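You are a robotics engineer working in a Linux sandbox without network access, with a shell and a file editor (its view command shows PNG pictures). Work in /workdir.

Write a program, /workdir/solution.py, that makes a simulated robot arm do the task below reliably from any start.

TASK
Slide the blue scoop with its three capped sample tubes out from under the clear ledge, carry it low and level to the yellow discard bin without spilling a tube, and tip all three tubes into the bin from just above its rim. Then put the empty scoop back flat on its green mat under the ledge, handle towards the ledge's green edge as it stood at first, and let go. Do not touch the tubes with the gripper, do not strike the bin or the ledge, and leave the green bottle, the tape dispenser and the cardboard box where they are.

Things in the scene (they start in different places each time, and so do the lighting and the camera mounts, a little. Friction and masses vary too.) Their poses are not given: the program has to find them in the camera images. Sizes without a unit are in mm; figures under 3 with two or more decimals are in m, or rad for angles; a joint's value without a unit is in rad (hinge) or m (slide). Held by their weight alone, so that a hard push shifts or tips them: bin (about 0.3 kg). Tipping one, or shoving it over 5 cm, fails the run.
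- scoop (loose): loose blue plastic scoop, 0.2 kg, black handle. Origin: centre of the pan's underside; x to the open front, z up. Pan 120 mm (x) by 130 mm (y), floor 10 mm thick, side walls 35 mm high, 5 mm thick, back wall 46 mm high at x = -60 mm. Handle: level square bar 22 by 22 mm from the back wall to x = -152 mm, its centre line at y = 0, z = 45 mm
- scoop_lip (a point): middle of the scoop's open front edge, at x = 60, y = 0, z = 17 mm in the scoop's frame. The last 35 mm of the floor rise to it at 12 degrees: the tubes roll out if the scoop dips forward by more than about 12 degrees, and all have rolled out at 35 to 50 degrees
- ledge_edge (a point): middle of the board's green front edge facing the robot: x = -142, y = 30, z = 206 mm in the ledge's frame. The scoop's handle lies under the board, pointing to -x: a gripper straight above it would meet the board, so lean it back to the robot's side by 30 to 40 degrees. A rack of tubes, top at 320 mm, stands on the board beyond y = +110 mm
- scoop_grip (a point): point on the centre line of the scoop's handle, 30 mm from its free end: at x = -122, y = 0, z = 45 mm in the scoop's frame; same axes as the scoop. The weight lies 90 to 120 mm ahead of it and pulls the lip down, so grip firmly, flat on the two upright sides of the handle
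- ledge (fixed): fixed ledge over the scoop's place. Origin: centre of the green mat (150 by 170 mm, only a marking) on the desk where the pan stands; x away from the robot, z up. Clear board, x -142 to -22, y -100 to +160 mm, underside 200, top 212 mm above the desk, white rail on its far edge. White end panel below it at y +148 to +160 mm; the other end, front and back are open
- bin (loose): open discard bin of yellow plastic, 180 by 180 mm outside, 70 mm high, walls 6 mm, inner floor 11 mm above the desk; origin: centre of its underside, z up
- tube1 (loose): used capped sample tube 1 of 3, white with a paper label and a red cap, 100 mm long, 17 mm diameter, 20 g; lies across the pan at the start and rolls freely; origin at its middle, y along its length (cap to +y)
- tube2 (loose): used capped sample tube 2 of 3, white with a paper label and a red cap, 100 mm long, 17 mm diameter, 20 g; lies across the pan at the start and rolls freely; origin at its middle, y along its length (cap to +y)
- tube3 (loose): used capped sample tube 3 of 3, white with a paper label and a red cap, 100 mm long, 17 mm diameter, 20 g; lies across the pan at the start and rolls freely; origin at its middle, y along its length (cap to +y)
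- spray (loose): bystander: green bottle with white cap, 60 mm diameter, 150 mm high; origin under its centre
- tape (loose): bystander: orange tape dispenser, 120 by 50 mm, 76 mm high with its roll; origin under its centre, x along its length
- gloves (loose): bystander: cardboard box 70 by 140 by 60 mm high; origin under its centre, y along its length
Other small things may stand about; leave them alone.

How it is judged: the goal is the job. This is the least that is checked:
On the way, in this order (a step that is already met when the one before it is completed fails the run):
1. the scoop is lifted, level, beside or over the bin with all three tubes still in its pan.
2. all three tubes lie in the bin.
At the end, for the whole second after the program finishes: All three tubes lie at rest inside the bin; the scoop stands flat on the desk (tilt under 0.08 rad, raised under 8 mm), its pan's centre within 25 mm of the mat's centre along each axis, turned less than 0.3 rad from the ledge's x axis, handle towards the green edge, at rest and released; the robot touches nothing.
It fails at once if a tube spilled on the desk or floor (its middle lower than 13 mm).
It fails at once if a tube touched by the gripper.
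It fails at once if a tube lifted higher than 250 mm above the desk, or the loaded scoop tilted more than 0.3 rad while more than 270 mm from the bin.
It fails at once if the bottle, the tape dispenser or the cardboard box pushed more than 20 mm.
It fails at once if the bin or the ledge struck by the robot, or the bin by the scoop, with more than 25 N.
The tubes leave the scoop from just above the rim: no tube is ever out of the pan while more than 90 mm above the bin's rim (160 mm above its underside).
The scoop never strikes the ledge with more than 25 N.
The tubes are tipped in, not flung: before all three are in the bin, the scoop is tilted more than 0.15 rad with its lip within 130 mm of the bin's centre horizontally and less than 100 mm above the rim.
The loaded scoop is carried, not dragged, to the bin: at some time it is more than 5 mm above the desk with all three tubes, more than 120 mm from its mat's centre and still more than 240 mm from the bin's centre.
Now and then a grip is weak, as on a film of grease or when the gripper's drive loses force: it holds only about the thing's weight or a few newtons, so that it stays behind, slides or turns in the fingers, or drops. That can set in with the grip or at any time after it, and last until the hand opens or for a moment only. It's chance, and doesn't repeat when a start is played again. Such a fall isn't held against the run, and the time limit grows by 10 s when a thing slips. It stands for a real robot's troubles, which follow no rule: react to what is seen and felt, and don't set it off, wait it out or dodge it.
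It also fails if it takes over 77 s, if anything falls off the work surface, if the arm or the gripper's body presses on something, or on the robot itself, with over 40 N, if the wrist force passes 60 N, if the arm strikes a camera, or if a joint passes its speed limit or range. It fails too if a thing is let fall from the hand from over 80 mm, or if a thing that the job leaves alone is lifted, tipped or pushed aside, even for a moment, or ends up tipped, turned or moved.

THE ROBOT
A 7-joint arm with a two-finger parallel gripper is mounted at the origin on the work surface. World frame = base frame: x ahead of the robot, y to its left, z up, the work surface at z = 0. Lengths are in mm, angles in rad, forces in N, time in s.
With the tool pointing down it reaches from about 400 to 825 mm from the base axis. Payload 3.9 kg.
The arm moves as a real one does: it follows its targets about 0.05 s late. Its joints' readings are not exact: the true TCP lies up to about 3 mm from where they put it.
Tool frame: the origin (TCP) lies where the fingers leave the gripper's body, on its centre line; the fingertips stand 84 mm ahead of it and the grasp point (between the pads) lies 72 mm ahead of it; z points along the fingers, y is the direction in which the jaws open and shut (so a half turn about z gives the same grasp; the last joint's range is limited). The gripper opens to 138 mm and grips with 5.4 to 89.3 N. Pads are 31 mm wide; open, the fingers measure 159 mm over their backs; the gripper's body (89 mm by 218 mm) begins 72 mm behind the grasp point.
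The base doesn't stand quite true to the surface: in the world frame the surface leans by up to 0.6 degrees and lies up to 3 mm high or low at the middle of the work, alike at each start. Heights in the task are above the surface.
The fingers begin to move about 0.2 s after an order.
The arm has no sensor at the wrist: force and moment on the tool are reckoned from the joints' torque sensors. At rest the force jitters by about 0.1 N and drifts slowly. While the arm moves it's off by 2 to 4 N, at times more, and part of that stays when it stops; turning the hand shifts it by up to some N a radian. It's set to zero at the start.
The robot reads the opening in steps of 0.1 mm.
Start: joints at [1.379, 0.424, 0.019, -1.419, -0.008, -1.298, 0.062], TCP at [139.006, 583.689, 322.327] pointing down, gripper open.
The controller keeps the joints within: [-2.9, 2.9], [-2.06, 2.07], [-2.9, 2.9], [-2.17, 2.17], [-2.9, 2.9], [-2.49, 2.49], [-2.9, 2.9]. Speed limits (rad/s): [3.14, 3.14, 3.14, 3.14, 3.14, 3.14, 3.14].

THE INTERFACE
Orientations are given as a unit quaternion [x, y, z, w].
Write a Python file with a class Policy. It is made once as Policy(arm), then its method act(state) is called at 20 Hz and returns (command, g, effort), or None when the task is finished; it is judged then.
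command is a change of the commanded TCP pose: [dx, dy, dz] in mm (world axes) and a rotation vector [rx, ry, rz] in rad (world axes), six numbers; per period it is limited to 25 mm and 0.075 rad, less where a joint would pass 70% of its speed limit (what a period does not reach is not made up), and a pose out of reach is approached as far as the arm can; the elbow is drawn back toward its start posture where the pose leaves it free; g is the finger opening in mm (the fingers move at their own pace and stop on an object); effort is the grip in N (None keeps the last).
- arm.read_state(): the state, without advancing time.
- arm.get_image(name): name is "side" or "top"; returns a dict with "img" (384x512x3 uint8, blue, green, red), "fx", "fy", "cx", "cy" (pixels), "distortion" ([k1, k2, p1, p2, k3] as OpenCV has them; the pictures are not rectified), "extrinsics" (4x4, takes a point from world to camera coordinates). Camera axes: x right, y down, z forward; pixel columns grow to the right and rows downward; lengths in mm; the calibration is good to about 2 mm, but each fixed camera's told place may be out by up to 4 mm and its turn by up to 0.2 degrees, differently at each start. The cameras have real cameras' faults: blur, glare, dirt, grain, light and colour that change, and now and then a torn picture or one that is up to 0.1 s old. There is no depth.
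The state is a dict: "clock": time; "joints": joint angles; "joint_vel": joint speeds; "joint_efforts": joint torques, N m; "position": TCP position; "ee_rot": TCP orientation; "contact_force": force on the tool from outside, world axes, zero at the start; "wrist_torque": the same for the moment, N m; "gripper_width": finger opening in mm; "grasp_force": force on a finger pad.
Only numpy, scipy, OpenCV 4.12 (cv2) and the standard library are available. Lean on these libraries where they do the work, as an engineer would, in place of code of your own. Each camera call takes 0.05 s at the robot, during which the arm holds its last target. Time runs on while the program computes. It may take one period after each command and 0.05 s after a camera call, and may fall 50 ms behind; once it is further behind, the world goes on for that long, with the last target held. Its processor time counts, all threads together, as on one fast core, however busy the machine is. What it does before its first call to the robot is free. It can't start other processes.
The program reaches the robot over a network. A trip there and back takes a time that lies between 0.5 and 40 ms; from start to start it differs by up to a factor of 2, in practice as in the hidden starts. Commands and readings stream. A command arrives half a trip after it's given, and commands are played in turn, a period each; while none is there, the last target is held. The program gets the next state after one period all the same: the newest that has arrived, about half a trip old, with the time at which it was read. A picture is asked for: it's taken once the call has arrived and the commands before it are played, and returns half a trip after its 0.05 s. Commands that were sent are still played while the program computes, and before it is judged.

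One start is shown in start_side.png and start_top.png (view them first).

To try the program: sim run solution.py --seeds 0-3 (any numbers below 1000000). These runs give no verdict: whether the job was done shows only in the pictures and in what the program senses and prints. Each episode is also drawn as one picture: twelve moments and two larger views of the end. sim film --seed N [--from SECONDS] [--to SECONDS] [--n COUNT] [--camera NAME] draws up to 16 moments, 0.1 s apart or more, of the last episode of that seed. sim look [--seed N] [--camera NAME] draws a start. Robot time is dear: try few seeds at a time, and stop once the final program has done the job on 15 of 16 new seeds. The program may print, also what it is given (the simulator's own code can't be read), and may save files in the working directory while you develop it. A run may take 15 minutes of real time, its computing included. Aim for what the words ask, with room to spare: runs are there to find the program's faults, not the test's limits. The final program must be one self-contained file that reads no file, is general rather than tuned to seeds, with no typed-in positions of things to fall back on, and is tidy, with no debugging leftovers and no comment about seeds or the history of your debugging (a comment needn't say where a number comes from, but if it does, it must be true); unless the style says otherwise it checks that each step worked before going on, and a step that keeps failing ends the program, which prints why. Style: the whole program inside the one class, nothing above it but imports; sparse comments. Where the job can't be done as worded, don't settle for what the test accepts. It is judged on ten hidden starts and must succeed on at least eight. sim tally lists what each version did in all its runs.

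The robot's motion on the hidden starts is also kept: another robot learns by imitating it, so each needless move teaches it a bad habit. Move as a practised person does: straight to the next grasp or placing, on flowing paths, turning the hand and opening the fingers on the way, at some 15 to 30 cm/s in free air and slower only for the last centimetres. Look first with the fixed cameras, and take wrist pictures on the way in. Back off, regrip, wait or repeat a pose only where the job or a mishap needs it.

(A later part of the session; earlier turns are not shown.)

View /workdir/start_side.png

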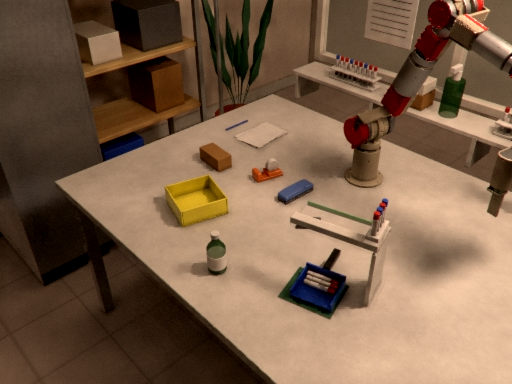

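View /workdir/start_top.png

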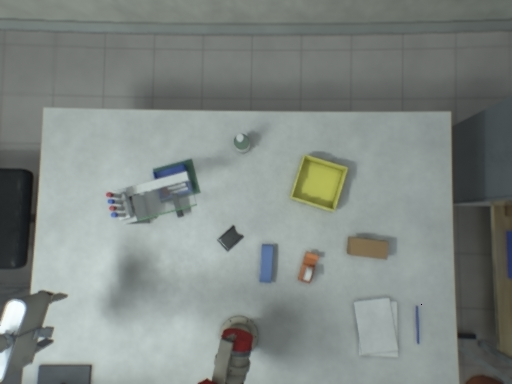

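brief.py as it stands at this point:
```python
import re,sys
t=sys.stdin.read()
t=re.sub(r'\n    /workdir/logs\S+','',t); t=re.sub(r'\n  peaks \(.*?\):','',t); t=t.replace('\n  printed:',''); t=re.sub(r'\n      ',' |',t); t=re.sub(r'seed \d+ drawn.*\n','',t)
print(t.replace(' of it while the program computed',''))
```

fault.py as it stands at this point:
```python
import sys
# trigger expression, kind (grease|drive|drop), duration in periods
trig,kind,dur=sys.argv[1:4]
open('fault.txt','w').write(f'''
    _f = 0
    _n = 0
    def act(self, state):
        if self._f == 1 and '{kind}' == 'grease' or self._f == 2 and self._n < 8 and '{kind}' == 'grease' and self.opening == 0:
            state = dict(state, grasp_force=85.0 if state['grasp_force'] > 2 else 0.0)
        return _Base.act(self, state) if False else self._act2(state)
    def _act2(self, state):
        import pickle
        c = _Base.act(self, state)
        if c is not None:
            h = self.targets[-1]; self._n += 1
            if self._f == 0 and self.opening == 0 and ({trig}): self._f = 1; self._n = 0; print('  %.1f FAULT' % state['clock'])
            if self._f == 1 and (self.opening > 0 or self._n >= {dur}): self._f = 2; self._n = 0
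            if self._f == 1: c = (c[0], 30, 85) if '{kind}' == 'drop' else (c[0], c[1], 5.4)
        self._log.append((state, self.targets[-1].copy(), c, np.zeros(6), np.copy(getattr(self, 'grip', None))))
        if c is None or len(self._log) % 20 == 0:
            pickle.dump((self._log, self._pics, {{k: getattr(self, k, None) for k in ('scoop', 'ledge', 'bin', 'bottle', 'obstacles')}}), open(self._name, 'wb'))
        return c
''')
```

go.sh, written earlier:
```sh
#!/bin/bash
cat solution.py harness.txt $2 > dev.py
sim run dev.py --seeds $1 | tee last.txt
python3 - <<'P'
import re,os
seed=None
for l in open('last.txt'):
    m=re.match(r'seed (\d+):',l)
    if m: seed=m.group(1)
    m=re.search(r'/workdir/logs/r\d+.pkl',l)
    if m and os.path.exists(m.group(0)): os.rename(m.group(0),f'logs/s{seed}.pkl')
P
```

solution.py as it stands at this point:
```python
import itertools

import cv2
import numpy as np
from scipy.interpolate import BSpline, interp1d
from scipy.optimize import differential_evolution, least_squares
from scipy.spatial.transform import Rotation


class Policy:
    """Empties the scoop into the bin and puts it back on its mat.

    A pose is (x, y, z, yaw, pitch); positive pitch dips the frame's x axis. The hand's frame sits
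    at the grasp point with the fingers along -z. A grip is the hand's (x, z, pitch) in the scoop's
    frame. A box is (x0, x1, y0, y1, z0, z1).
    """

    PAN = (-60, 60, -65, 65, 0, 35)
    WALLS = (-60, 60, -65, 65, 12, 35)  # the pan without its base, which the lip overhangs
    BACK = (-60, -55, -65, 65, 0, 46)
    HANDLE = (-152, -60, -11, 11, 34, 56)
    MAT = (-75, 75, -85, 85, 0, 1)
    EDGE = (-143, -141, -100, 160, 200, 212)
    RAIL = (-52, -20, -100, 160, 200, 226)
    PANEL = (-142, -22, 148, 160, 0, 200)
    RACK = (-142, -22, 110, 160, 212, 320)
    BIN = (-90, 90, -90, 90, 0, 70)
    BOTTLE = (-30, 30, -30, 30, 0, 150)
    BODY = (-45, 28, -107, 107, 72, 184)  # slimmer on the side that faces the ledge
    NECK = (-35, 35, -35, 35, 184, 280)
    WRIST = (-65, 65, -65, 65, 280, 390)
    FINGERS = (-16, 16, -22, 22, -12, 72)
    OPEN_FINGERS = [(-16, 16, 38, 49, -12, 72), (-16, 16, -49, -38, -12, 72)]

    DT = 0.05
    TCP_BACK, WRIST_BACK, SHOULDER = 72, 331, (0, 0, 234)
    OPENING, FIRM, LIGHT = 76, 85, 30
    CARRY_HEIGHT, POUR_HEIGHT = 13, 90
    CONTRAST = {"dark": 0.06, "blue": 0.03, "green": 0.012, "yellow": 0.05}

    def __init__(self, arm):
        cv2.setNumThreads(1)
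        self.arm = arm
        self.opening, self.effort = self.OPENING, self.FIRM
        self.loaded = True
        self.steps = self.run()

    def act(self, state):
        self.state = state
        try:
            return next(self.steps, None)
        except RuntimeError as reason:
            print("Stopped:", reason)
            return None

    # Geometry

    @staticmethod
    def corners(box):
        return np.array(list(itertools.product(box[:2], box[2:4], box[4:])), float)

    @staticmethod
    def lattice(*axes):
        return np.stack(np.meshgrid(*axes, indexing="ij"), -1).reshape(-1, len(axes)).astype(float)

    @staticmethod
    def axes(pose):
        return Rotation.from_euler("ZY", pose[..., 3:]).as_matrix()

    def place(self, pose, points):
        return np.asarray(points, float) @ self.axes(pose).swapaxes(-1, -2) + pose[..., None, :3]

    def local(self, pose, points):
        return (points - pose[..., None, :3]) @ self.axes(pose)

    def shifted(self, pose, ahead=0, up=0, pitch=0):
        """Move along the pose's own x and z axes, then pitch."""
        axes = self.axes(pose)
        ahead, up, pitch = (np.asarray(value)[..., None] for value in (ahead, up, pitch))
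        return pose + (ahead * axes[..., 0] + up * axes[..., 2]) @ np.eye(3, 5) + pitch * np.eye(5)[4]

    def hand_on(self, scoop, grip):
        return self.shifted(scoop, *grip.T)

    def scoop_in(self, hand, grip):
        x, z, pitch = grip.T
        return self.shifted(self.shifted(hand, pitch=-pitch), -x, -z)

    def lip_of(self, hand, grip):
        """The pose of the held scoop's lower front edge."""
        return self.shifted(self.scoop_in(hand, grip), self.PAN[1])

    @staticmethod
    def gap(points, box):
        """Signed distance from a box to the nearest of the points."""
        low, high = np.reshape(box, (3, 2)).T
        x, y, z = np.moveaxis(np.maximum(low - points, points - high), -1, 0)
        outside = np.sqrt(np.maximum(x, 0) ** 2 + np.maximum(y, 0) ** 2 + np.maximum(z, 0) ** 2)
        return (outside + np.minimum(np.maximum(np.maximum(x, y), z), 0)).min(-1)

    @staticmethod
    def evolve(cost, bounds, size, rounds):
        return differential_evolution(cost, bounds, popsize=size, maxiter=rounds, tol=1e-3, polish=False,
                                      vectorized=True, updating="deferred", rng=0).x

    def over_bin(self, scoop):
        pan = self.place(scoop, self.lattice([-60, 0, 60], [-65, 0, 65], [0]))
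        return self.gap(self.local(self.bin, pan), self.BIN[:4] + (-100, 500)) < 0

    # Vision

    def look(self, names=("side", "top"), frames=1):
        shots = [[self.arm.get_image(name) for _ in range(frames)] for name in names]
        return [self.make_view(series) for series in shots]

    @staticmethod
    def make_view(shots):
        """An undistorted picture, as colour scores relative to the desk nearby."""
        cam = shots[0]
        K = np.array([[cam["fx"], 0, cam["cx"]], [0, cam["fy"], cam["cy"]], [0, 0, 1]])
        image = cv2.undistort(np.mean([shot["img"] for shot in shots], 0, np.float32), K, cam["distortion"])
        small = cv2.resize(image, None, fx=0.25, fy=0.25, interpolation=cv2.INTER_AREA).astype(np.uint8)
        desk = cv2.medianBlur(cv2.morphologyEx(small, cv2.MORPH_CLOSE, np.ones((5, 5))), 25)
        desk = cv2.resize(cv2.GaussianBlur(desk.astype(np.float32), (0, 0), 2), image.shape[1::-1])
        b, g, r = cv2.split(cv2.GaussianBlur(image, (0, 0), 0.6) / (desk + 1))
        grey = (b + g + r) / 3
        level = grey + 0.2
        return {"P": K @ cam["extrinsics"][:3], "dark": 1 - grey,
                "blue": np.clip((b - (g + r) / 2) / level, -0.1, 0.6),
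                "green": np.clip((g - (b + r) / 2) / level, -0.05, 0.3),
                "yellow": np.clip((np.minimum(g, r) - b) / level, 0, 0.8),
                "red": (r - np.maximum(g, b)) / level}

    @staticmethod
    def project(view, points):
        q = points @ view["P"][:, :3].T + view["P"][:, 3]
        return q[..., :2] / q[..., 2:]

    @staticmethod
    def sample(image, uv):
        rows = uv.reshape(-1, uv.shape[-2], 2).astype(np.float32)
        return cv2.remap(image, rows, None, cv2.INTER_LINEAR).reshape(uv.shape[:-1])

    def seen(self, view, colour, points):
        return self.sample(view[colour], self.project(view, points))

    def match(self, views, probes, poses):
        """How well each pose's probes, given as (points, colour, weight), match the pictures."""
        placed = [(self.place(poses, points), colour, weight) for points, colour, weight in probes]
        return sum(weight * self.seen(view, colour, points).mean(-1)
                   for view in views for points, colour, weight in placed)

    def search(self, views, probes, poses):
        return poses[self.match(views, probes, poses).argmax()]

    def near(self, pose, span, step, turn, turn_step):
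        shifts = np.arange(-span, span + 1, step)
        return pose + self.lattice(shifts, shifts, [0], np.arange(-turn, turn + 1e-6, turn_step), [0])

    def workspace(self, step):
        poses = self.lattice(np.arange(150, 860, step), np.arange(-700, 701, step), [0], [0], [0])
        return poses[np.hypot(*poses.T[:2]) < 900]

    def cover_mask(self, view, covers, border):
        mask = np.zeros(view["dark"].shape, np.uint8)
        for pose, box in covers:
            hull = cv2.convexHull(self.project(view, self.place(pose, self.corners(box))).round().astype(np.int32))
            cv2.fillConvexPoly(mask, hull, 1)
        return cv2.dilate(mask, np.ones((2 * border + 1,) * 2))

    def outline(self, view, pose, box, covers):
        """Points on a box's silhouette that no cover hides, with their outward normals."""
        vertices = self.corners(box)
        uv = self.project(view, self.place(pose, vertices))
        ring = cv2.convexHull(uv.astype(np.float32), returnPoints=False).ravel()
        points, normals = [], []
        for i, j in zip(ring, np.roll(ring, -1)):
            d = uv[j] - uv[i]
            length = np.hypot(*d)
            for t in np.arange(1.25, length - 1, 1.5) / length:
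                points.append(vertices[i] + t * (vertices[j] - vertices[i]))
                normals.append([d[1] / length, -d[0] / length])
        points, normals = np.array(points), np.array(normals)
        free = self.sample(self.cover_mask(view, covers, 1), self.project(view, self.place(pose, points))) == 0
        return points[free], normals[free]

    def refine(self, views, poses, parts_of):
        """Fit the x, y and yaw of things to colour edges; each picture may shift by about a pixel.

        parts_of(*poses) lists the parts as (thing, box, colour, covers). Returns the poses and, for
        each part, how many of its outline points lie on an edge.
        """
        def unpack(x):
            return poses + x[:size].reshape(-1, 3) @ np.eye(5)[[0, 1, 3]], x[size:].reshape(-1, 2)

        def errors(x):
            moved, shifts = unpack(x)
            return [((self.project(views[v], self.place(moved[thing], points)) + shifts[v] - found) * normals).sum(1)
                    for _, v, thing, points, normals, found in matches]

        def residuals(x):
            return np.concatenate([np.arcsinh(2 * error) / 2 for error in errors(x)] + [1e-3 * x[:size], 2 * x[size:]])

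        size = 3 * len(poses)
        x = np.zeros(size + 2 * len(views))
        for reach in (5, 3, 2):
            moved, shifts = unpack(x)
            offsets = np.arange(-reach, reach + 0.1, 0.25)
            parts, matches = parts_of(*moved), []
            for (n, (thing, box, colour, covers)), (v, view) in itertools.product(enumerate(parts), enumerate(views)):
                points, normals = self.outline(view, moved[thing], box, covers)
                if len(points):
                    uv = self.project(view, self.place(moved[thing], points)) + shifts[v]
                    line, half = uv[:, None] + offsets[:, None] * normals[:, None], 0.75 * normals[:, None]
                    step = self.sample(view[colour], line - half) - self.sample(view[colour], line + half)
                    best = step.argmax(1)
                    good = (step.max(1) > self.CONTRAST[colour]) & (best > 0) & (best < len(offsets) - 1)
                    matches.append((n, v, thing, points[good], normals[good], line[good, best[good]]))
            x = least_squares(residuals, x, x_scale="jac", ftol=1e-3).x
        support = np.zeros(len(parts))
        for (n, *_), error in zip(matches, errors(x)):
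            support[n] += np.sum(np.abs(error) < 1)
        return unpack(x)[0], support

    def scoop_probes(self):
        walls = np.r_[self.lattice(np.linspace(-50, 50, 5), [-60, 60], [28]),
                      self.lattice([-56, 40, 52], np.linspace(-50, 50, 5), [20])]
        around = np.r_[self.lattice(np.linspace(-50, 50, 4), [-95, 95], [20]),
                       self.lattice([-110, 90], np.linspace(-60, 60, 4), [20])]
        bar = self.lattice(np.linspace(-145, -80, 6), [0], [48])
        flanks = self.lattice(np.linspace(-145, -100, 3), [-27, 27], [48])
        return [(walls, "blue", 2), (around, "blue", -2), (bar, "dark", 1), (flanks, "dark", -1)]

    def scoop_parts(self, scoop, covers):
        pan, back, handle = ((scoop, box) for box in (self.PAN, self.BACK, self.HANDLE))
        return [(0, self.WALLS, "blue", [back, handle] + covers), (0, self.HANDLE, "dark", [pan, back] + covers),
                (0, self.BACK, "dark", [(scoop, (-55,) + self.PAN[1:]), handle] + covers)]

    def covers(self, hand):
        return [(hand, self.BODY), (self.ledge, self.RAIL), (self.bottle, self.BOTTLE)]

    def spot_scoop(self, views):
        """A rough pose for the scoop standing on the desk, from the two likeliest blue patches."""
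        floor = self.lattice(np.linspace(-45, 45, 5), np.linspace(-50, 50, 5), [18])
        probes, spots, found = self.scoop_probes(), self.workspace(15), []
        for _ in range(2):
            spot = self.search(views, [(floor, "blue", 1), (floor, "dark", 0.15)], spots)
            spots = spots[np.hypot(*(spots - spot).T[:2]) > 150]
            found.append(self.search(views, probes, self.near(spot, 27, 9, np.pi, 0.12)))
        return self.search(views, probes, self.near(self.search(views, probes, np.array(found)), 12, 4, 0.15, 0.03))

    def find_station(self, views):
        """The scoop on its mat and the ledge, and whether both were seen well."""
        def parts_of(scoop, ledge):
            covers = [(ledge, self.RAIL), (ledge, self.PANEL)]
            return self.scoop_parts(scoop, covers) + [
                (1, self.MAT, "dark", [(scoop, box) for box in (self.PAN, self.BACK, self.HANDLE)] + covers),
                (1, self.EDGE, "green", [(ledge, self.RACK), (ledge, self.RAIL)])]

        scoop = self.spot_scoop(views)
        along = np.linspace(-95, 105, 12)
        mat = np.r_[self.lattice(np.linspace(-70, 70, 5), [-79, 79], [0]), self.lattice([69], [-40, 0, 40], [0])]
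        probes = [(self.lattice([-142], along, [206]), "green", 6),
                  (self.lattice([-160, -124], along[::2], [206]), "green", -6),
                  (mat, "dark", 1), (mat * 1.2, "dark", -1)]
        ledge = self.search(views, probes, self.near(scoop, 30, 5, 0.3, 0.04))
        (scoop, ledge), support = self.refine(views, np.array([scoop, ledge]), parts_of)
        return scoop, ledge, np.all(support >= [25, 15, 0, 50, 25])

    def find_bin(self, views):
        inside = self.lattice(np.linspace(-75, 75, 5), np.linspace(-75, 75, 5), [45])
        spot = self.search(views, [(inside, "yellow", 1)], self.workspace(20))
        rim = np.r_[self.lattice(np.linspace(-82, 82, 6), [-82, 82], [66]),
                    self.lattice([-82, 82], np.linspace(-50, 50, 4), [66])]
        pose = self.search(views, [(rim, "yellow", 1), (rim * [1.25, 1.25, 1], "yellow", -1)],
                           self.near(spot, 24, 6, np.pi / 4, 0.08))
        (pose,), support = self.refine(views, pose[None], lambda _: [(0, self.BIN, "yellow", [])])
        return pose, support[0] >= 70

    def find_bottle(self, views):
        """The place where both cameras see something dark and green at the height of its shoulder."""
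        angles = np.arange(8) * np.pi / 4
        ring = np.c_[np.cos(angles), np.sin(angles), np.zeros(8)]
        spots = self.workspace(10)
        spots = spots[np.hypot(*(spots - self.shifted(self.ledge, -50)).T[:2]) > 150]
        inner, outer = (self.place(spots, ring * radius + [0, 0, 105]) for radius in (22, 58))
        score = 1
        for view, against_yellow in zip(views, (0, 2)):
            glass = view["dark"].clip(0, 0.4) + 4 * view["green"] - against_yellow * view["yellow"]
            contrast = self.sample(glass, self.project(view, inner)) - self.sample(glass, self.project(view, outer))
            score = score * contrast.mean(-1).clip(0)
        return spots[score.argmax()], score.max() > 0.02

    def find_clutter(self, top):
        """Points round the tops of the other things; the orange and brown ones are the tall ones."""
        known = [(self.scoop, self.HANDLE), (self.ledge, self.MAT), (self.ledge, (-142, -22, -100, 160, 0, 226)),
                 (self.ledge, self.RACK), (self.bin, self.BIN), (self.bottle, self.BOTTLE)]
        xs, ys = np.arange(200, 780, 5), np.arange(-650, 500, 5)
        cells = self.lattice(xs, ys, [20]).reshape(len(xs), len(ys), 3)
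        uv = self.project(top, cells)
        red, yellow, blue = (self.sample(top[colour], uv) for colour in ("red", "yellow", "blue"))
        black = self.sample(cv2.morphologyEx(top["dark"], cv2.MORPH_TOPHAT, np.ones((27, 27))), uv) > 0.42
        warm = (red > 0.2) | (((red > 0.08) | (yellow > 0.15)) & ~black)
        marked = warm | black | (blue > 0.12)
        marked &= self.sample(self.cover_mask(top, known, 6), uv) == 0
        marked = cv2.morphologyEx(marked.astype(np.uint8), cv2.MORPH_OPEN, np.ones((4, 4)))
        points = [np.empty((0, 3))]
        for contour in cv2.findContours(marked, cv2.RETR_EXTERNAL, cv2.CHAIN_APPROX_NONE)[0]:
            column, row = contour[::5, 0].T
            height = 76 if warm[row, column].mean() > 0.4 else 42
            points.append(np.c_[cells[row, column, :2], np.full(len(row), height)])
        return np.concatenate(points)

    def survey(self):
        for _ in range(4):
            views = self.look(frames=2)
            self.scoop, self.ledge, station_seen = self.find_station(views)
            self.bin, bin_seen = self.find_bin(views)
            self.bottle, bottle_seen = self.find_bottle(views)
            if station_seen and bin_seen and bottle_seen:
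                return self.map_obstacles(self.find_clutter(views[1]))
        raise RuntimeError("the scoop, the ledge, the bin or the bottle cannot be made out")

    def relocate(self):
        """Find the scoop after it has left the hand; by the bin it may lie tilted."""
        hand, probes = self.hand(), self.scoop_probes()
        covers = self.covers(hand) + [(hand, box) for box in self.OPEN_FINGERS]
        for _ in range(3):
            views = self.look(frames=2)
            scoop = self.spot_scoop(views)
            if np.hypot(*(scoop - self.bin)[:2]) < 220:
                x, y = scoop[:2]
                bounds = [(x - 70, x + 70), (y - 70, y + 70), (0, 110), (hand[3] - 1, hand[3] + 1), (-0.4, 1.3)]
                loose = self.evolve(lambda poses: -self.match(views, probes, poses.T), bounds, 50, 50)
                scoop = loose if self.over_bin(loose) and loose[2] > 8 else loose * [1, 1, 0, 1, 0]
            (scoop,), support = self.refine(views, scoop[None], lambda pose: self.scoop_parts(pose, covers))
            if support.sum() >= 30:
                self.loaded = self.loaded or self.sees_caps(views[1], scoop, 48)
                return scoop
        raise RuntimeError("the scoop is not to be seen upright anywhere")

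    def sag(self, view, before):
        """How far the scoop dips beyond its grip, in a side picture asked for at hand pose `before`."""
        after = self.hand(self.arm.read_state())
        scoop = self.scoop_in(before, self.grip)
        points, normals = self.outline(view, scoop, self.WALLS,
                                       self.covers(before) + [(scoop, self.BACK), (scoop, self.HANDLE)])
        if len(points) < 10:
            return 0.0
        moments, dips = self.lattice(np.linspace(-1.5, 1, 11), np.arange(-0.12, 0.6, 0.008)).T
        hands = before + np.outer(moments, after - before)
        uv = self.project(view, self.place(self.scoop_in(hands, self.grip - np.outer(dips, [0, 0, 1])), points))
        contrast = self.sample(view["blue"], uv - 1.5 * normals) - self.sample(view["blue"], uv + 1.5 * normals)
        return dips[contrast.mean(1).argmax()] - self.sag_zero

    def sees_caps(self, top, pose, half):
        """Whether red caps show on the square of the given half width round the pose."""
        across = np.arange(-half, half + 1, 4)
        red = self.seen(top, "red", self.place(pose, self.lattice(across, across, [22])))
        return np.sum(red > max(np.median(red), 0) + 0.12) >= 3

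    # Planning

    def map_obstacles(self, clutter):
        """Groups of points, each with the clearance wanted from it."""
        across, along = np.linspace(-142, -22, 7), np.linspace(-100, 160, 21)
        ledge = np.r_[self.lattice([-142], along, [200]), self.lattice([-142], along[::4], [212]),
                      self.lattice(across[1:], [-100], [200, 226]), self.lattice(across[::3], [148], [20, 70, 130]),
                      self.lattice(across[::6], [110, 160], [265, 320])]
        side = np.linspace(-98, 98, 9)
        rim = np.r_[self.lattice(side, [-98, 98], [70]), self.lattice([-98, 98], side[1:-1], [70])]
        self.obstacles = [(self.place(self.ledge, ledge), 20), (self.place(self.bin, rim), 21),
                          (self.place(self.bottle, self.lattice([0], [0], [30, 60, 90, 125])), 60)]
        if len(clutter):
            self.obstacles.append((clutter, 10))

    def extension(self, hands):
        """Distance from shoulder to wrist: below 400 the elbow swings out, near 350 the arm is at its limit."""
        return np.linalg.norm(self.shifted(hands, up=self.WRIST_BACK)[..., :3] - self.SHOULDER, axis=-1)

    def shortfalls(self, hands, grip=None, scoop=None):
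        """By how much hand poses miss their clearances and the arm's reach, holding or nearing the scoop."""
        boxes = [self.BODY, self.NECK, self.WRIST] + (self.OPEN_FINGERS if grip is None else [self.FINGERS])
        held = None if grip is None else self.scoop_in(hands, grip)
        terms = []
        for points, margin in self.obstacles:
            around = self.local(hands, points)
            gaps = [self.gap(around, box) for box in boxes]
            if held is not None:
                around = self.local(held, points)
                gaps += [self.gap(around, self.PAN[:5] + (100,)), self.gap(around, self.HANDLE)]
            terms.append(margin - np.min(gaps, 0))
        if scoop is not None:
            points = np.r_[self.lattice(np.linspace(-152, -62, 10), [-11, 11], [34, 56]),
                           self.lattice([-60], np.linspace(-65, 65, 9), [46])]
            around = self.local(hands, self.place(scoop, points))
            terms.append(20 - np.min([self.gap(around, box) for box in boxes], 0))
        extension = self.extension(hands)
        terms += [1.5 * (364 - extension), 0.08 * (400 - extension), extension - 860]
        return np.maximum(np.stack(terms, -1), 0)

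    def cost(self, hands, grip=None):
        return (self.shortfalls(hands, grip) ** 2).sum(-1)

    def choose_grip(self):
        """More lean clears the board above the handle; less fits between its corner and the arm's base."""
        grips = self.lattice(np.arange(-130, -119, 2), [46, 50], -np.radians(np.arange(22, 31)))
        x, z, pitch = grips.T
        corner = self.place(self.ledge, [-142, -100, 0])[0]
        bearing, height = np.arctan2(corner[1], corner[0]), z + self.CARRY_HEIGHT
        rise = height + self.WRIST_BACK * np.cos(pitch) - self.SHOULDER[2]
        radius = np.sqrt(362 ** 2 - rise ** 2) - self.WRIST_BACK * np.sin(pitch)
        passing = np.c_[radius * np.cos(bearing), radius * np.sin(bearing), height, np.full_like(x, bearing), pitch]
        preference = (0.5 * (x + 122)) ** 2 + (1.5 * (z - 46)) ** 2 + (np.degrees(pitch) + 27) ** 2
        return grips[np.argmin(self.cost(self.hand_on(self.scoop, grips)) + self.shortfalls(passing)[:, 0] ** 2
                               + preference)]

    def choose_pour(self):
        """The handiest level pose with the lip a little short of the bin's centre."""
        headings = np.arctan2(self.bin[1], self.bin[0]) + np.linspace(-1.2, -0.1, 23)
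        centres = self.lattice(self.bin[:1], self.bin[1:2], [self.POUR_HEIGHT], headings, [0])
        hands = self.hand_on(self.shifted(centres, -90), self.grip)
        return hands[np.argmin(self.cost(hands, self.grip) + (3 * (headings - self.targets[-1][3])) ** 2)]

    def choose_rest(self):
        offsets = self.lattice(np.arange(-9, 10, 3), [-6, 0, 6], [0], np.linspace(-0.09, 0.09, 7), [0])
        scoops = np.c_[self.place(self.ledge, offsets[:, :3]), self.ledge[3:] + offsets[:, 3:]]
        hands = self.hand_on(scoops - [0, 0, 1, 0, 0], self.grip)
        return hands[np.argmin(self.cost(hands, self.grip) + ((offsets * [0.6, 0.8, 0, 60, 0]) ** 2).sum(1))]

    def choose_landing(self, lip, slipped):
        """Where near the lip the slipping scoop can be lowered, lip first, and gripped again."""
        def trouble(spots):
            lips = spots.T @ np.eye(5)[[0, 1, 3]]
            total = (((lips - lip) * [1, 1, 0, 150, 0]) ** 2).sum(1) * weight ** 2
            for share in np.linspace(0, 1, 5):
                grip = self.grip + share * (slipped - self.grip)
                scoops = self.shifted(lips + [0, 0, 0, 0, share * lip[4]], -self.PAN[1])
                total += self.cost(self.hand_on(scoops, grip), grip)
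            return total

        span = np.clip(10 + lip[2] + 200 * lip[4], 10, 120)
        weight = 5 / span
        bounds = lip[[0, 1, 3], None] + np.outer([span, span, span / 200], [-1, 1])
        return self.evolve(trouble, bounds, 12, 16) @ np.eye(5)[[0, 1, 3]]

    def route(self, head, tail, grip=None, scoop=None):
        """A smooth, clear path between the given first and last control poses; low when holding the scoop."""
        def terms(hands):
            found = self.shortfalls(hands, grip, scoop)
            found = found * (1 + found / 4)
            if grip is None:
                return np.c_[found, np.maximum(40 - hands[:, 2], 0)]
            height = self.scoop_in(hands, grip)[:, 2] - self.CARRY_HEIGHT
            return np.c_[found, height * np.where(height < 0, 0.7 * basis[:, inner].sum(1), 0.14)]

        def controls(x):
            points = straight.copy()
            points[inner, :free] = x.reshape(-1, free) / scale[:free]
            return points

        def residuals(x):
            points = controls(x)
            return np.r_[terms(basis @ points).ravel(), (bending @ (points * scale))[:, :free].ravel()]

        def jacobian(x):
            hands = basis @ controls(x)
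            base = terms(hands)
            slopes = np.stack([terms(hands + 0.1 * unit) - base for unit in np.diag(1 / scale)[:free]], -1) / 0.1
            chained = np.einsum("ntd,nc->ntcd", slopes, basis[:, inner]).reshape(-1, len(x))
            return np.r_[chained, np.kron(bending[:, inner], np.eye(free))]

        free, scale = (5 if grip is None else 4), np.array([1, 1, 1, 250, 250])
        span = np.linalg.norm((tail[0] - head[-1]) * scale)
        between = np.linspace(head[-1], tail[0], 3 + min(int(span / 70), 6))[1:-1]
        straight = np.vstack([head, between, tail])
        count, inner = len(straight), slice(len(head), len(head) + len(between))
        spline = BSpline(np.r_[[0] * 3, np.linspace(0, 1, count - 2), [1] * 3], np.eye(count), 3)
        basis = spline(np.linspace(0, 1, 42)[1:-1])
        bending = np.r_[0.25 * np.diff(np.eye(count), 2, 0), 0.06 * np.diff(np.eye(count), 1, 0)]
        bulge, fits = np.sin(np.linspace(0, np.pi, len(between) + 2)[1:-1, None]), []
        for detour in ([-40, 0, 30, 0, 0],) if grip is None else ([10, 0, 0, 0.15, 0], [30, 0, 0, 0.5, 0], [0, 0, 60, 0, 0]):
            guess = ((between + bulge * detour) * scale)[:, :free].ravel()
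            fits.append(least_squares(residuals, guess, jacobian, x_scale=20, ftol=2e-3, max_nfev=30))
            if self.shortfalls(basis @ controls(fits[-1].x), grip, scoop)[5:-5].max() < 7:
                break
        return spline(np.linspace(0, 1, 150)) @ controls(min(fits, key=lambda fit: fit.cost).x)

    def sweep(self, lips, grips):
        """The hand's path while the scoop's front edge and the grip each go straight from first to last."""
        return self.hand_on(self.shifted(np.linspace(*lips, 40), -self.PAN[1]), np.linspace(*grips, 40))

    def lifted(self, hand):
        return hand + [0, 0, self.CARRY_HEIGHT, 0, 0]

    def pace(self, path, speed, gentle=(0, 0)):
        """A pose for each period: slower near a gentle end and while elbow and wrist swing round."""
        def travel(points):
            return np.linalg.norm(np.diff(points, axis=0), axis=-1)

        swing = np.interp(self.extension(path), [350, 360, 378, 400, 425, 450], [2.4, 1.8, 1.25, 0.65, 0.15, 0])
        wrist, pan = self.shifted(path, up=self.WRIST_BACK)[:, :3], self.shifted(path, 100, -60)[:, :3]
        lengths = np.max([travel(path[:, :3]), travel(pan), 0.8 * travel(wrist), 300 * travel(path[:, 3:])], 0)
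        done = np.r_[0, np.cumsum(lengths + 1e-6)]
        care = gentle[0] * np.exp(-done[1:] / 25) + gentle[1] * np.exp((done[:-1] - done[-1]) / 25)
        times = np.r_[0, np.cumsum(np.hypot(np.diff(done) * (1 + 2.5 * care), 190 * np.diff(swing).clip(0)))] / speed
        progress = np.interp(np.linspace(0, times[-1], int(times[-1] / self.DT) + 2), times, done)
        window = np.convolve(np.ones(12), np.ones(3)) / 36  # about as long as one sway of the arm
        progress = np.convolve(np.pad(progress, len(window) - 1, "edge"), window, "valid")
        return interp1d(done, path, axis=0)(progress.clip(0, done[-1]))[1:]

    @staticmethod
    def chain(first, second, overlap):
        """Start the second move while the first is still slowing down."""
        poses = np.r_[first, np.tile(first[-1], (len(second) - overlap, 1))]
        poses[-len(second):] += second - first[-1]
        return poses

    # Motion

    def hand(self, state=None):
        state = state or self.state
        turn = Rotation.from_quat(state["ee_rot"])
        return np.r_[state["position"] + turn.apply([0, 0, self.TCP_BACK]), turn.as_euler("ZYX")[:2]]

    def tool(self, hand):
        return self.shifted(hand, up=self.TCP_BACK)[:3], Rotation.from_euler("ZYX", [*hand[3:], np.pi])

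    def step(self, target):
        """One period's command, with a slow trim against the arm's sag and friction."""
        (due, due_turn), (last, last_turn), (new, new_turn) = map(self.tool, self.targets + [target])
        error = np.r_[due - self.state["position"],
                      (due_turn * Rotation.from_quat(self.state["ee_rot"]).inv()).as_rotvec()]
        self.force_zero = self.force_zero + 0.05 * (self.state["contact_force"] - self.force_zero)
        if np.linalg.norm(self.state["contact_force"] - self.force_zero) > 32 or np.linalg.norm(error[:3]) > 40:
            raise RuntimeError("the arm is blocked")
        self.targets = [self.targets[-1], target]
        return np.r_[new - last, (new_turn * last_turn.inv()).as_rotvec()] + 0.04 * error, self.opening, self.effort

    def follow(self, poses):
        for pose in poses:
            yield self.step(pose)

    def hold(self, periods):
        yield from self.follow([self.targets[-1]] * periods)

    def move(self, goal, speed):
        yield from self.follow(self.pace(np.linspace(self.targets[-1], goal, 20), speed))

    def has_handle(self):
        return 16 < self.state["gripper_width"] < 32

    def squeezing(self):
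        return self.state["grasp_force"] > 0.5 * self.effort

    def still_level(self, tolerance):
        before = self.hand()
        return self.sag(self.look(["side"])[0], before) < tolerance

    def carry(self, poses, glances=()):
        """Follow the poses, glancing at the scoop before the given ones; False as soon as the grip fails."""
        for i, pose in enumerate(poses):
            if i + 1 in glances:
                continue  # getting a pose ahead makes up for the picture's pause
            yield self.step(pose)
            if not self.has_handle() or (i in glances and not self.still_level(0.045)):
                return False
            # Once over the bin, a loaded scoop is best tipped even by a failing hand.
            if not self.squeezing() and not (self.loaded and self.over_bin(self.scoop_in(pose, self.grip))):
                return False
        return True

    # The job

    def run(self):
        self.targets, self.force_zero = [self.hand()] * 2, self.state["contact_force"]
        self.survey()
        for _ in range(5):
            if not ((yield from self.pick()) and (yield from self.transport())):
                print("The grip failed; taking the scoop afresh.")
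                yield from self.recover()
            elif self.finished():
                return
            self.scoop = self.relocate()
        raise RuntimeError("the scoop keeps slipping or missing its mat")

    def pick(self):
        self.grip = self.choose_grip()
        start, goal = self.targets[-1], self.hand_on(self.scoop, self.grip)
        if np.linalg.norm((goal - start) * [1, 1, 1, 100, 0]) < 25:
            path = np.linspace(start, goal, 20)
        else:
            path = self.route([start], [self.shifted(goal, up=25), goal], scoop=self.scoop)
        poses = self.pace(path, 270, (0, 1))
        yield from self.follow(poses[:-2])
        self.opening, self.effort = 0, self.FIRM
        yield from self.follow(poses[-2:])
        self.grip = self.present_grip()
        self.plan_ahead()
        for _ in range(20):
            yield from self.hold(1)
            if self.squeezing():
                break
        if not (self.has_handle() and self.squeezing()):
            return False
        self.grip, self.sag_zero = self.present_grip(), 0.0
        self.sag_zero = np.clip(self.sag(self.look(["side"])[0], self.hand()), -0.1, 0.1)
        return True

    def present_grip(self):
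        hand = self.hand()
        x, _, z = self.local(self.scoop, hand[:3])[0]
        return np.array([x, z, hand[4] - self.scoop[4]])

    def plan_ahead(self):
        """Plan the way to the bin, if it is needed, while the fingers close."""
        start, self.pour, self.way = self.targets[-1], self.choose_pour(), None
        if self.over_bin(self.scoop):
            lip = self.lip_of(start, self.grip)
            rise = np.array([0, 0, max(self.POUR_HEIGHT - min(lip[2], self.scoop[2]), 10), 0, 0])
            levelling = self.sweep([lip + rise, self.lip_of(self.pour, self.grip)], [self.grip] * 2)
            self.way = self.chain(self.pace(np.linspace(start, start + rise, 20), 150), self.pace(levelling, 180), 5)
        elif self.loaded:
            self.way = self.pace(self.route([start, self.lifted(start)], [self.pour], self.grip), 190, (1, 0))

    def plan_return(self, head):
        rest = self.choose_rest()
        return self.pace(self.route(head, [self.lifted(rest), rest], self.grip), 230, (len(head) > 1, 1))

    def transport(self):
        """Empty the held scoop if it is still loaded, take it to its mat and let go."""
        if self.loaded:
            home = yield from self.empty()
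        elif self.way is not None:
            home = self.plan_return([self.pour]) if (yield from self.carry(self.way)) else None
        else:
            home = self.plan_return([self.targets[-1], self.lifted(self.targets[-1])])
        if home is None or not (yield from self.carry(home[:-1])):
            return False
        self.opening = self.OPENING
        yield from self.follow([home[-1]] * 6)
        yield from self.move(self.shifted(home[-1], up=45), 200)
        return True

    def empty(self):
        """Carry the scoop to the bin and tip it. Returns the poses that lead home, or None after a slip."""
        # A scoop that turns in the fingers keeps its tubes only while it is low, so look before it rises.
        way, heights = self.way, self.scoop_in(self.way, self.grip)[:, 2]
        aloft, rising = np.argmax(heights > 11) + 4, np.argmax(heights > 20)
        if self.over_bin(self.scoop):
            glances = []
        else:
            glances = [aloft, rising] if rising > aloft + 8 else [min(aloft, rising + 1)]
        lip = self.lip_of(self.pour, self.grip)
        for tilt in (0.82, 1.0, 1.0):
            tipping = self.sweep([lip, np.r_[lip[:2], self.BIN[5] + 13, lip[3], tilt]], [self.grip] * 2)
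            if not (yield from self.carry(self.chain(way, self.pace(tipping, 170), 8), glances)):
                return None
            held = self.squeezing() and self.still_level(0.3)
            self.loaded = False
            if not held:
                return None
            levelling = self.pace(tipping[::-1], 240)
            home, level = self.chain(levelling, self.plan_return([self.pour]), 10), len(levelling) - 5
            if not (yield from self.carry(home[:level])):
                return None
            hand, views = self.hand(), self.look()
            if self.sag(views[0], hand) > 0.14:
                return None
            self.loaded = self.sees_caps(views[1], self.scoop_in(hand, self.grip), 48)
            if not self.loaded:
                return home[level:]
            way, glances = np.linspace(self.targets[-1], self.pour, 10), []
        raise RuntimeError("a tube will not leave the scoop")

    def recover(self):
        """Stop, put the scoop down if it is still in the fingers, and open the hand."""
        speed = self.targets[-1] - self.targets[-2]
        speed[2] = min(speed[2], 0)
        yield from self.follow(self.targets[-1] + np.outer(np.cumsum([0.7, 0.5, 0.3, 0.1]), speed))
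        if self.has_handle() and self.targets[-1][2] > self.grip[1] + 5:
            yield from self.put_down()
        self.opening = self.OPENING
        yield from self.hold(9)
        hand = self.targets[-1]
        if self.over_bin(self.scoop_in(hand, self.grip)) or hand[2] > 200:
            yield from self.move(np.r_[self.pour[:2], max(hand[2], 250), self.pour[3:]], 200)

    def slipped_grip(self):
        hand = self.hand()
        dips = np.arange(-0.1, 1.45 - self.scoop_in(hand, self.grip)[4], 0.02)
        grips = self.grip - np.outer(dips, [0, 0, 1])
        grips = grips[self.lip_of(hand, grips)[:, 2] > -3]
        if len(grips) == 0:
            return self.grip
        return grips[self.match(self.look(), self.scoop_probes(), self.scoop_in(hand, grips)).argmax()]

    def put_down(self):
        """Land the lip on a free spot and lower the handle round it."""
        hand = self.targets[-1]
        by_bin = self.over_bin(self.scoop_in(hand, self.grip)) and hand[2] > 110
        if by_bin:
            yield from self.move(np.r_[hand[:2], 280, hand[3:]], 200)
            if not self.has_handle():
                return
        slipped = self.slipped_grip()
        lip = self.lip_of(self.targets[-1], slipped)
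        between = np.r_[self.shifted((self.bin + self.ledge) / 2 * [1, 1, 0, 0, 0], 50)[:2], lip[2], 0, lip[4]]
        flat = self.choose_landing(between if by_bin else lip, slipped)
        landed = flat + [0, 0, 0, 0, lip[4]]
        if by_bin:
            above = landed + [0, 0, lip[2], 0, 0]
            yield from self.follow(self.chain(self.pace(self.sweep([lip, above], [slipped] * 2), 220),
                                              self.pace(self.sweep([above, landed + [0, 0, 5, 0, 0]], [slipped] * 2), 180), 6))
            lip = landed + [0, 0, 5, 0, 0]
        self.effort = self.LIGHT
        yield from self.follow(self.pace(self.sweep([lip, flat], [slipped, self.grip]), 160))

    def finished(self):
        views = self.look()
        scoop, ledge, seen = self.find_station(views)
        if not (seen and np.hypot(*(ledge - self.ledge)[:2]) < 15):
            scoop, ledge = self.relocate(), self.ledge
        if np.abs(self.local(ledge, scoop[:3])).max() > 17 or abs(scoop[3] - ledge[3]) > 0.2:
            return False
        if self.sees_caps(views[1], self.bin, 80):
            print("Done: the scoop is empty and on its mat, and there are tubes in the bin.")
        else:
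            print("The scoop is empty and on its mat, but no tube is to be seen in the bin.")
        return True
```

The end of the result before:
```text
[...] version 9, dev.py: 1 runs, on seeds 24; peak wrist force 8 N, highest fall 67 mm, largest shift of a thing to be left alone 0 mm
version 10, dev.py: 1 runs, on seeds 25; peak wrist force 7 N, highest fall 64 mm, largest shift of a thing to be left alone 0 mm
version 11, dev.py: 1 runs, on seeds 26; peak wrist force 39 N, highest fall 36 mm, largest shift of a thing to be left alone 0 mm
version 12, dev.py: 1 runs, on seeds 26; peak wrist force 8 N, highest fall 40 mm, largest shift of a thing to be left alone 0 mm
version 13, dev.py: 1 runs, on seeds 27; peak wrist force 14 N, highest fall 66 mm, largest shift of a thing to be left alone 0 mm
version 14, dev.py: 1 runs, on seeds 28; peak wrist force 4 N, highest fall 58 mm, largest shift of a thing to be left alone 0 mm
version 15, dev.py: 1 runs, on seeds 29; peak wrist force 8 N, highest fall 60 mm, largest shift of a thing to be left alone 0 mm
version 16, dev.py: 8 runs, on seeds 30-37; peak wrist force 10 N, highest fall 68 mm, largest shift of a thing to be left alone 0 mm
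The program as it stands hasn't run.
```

```bash
cd /workdir && cat last.txt | python3 brief.py | cut -c1-420; awk 'length>120{print FNR": "length}' solution.py; cat stats.py
```

```text
seed 30: ran (19.96 s, 0.84 s) {'wrist_N': 10.39, 'joint_speed': 0.67} |station [582.73, 248.49, 0.31] [ 9.7 10.2] -0.1 True |4.7 sag 0.00 z 0 |5.5 sag 0.02 z 9 |6.8 sag 0.02 z 16 |11.1 sag 0.08 z 125 |13.8 sag 0.02 z 92 |caps 48 False max -0.36 med -0.67 |station [582.44, 249.02, 0.32] [6.7 1.8] -0.02 True |caps 80 True max 0.44 med 0.05
    Done: the scoop is empty and on its mat, and there are tubes in the bin.
seed 31: ran (19.45 s, 0.75 s) {'wrist_N': 5.79, 'joint_speed': 0.58} |station [623.93, 207.54, 0.26] [  5.9 -12.3] -0.06 True |4.6 sag -0.02 z -0 |5.3 sag -0.04 z 10 |6.5 sag -0.02 z 16 |10.8 sag 0.12 z 125 |13.4 sag 0.04 z 92 |caps 48 False max -0.52 med -0.71 |station [623.24, 207.63, 0.26] [ 4.8 -3.6] 0.01 True |caps 80 True max 0.53 med 0.13
    Done: the scoop is empty and on its mat, and there are tubes in the bin.
seed 32: ran (20.12 s, 0.5 s) {'wrist_N': 6.78, 'joint_speed': 0.53} |station [578.27, 271.67, 0.2] [ 7.3 15. ] 0.05 True |4.3 sag 0.02 z 0 |5.1 sag 0.02 z 10 |6.8 sag 0.01 z 18 |11.2 sag 0.11 z 124 |13.6 sag 0.07 z 91 |caps 48 False max -0.15 med -0.56 |station [578.18, 272.07, 0.19] [4.  2.6] 0.0 True |caps 80 True max 0.55 med 0.10
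    Done: the scoop is empty and on its mat, and there are tubes in the bin.
seed 33: ran (19.3 s, 0.75 s) {'wrist_N': 5.88, 'joint_speed': 0.58} |station [595.57, 270.3, 0.16] [ 5.9 -2.8] 0.02 True |4.3 sag 0.05 z 0 |5.0 sag -0.02 z 12 |6.6 sag -0.02 z 14 |10.8 sag 0.09 z 125 |13.2 sag 0.06 z 89 |caps 48 False max -0.51 med -0.69 |station [595.19, 270.65, 0.16] [6.6 0.4] 0.0 True |caps 80 True max 0.58 med 0.08
    Done: the scoop is empty and on its mat, and there are tubes in the bin.
seed 34: ran (19.55 s, 0.68 s) {'wrist_N': 4.34, 'joint_speed': 0.49} |station [567.02, 306.46, 0.34] [0.6 7.6] 0.1 True |4.4 sag 0.02 z 0 |5.1 sag -0.04 z 8 |6.3 sag 0.02 z 15 |10.8 sag 0.13 z 125 |13.3 sag 0.05 z 91 |caps 48 False max -0.49 med -0.70 |station [567.01, 306.48, 0.34] [ 4.6 -1.1] -0.01 True |caps 80 True max 0.46 med 0.10
    Done: the scoop is empty and on its mat, and there are tubes in the bin.
seed 35: ran (19.13 s, 0.66 s) {'wrist_N': 7.6, 'joint_speed': 0.51} |station [588.6, 257.09, 0.47] [ -4.8 -15. ] 0.1 True |4.5 sag 0.02 z 0 |5.2 sag -0.02 z 10 |6.2 sag -0.02 z 18 |10.5 sag 0.10 z 126 |13.2 sag 0.01 z 93 |caps 48 False max -0.46 med -0.64 |station [589.23, 257.81, 0.48] [2.8 5.8] -0.0 True |caps 80 True max 0.52 med 0.09
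    Done: the scoop is empty and on its mat, and there are tubes in the bin.
seed 36: ran (19.7 s, 0.68 s) {'wrist_N': 6.13, 'joint_speed': 0.49} |station [577.8, 246.7, 0.23] [ 6.5 -0.2] 0.08 True |4.8 sag 0.01 z 0 |5.4 sag 0.02 z 11 |6.7 sag 0.00 z 18 |10.9 sag 0.10 z 124 |13.5 sag 0.02 z 93 |caps 48 False max -0.46 med -0.63 |station [577.43, 246.35, 0.23] [ 4.6 -2.8] -0.01 True |caps 80 True max 0.36 med 0.05
    Done: the scoop is empty and on its mat, and there are tubes in the bin.
seed 37: ran (19.36 s, 0.67 s) {'wrist_N': 5.34, 'joint_speed': 0.51} |station [613.09, 278.08, 0.37] [ 0.7 -1.2] -0.11 True |4.3 sag 0.02 z 0 |5.0 sag 0.00 z 12 |6.4 sag 0.00 z 16 |10.8 sag 0.07 z 126 |13.1 sag 0.05 z 93 |caps 48 False max -0.43 med -0.67 |station [613.23, 278.72, 0.37] [ 4.3 -3.5] 0.01 True |caps 80 True max 0.68 med 0.05
    Done: the scoop is empty and on its mat, and there are tubes in the bin.
8 run

482: 125
714: 127
import pickle,sys,cv2,numpy as np
from solution import Policy
np.set_printoptions(precision=1,suppress=True,linewidth=200)
seeds=sys.argv[1:]; im=np.full((150*min(len(seeds),6),1300,3),255,np.uint8)
for k,seed in enumerate(seeds):
    log,pics,sc=pickle.load(open(f'logs/s{seed}.pkl','rb')); p=Policy(None); p.__dict__.update(sc)
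    H=np.array([p.hand(l[0]) for l in log]); t=np.array([l[0]['clock'] for l in log]); held=np.array([15<l[0]['gripper_width']<25 for l in log])
    gaps=[]
    for h,hd,l in zip(H,held,log):
        r=[]
        for pts,m in p.obstacles[:3]:
            g=min(p.gap(p.local(h,pts),b) for b in (p.BODY,p.NECK,p.WRIST,p.FINGERS))
            if hd: g=min(g,p.gap(p.local(p.scoop_in(h,l[4]),pts),p.PAN))
            r.append(g)
        gaps.append(r)
    T=np.array([l[1] for l in log]); e=np.linalg.norm(H[2:,:3]-T[:-2,:3],axis=1)
    print(seed,'lean %.0f'%-np.degrees(log[-1][4][2]),'min gap ledge/bin/bottle',np.min(gaps,0)-[0,0,30],'track %.1f'%e.max(),'ext %.0f'%p.extension(H).min(),'T %.1f'%t[-1])
    if k<6:
        v=np.linalg.norm(np.diff(H[:,:3],axis=0),axis=1)/np.diff(t); y0=150*k+140
        for lv in (0,100,200,300): cv2.line(im,(0,int(y0-lv*.4)),(1300,int(y0-lv*.4)),(220,220,220))
        cv2.polylines(im,[np.c_[t[1:]*65,y0-v*.4].astype(np.int32)],False,(255,0,0)); cv2.polylines(im,[np.c_[t*65,y0-H[:,2]*.4].astype(np.int32)],False,(0,150,0))
        for i,n,c in pics: cv2.circle(im,(int(t[min(i,len(t)-1)]*65),y0+4),2,(0,0,255),-1)
cv2.imwrite('pics/v.png',im)
```

```bash
cd /workdir && python3 - <<'P'
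s=open('solution.py').read()
a='''        for detour in ([-40, 0, 30, 0, 0],) if grip is None else ([10, 0, 0, 0.15, 0], [30, 0, 0, 0.5, 0], [0, 0, 60, 0, 0]):
'''
b='''        held_detours = [[10, 0, 0, 0.15, 0], [30, 0, 0, 0.5, 0], [0, 0, 60, 0, 0]]
        for detour in [[-40, 0, 30, 0, 0]] if grip is None else held_detours:
'''
assert a in s; s=s.replace(a,b)
a='''            above = landed + [0, 0, lip[2], 0, 0]
            yield from self.follow(self.chain(self.pace(self.sweep([lip, above], [slipped] * 2), 220),
                                              self.pace(self.sweep([above, landed + [0, 0, 5, 0, 0]], [slipped] * 2), 180), 6))
            lip = landed + [0, 0, 5, 0, 0]
'''
b='''            above, low = flat + [0, 0, lip[2], 0, lip[4]], flat + [0, 0, 5, 0, lip[4]]
            across, down = self.sweep([lip, above], [slipped] * 2), self.sweep([above, low], [slipped] * 2)
            yield from self.follow(self.chain(self.pace(across, 220), self.pace(down, 180), 6))
            lip = low
'''
assert a in s; s=s.replace(a,b)
a='''        landed = flat + [0, 0, 0, 0, lip[4]]
'''
assert a in s; s=s.replace(a,'')
open('solution.py','w').write(s)
P
awk 'length>120{print FNR": "length}' solution.py; python3 -m pyflakes solution.py 2>&1 | head
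python3 fault.py "self.loaded and h[2]>56 and h[1]<self.ledge[1]-120" grease 1000 && ./go.sh 40 fault.txt | python3 brief.py | cut -c1-900
```

```text
seed 40: ran (23.47 s, 1.01 s) {'wrist_N': 9.8, 'joint_speed': 0.58} |station [610.74, 284.52, 0.07] [ 6.8 10.5] -0.05 True |4.1 sag 0.06 z 0 |4.8 sag -0.01 z 14 |6.0 FAULT |6.5 sag 0.06 z 17
    The grip failed; taking the scoop afresh. |6.8 slipped by 0.12 |8.4 relocated [639.18, 88.14, 0.0, 0.22, 0.0] |9.9 sag 0.07 z 0 |10.6 sag 0.01 z 12 |15.0 sag 0.04 z 125 |17.5 sag 0.01 z 90 |caps 48 False max -0.46 med -0.63 |station [609.12, 284.38, 0.07] [12.1 -4.2] -0.01 True |caps 80 True max 0.49 med 0.03
    Done: the scoop is empty and on its mat, and there are tubes in the bin.
1 run
```

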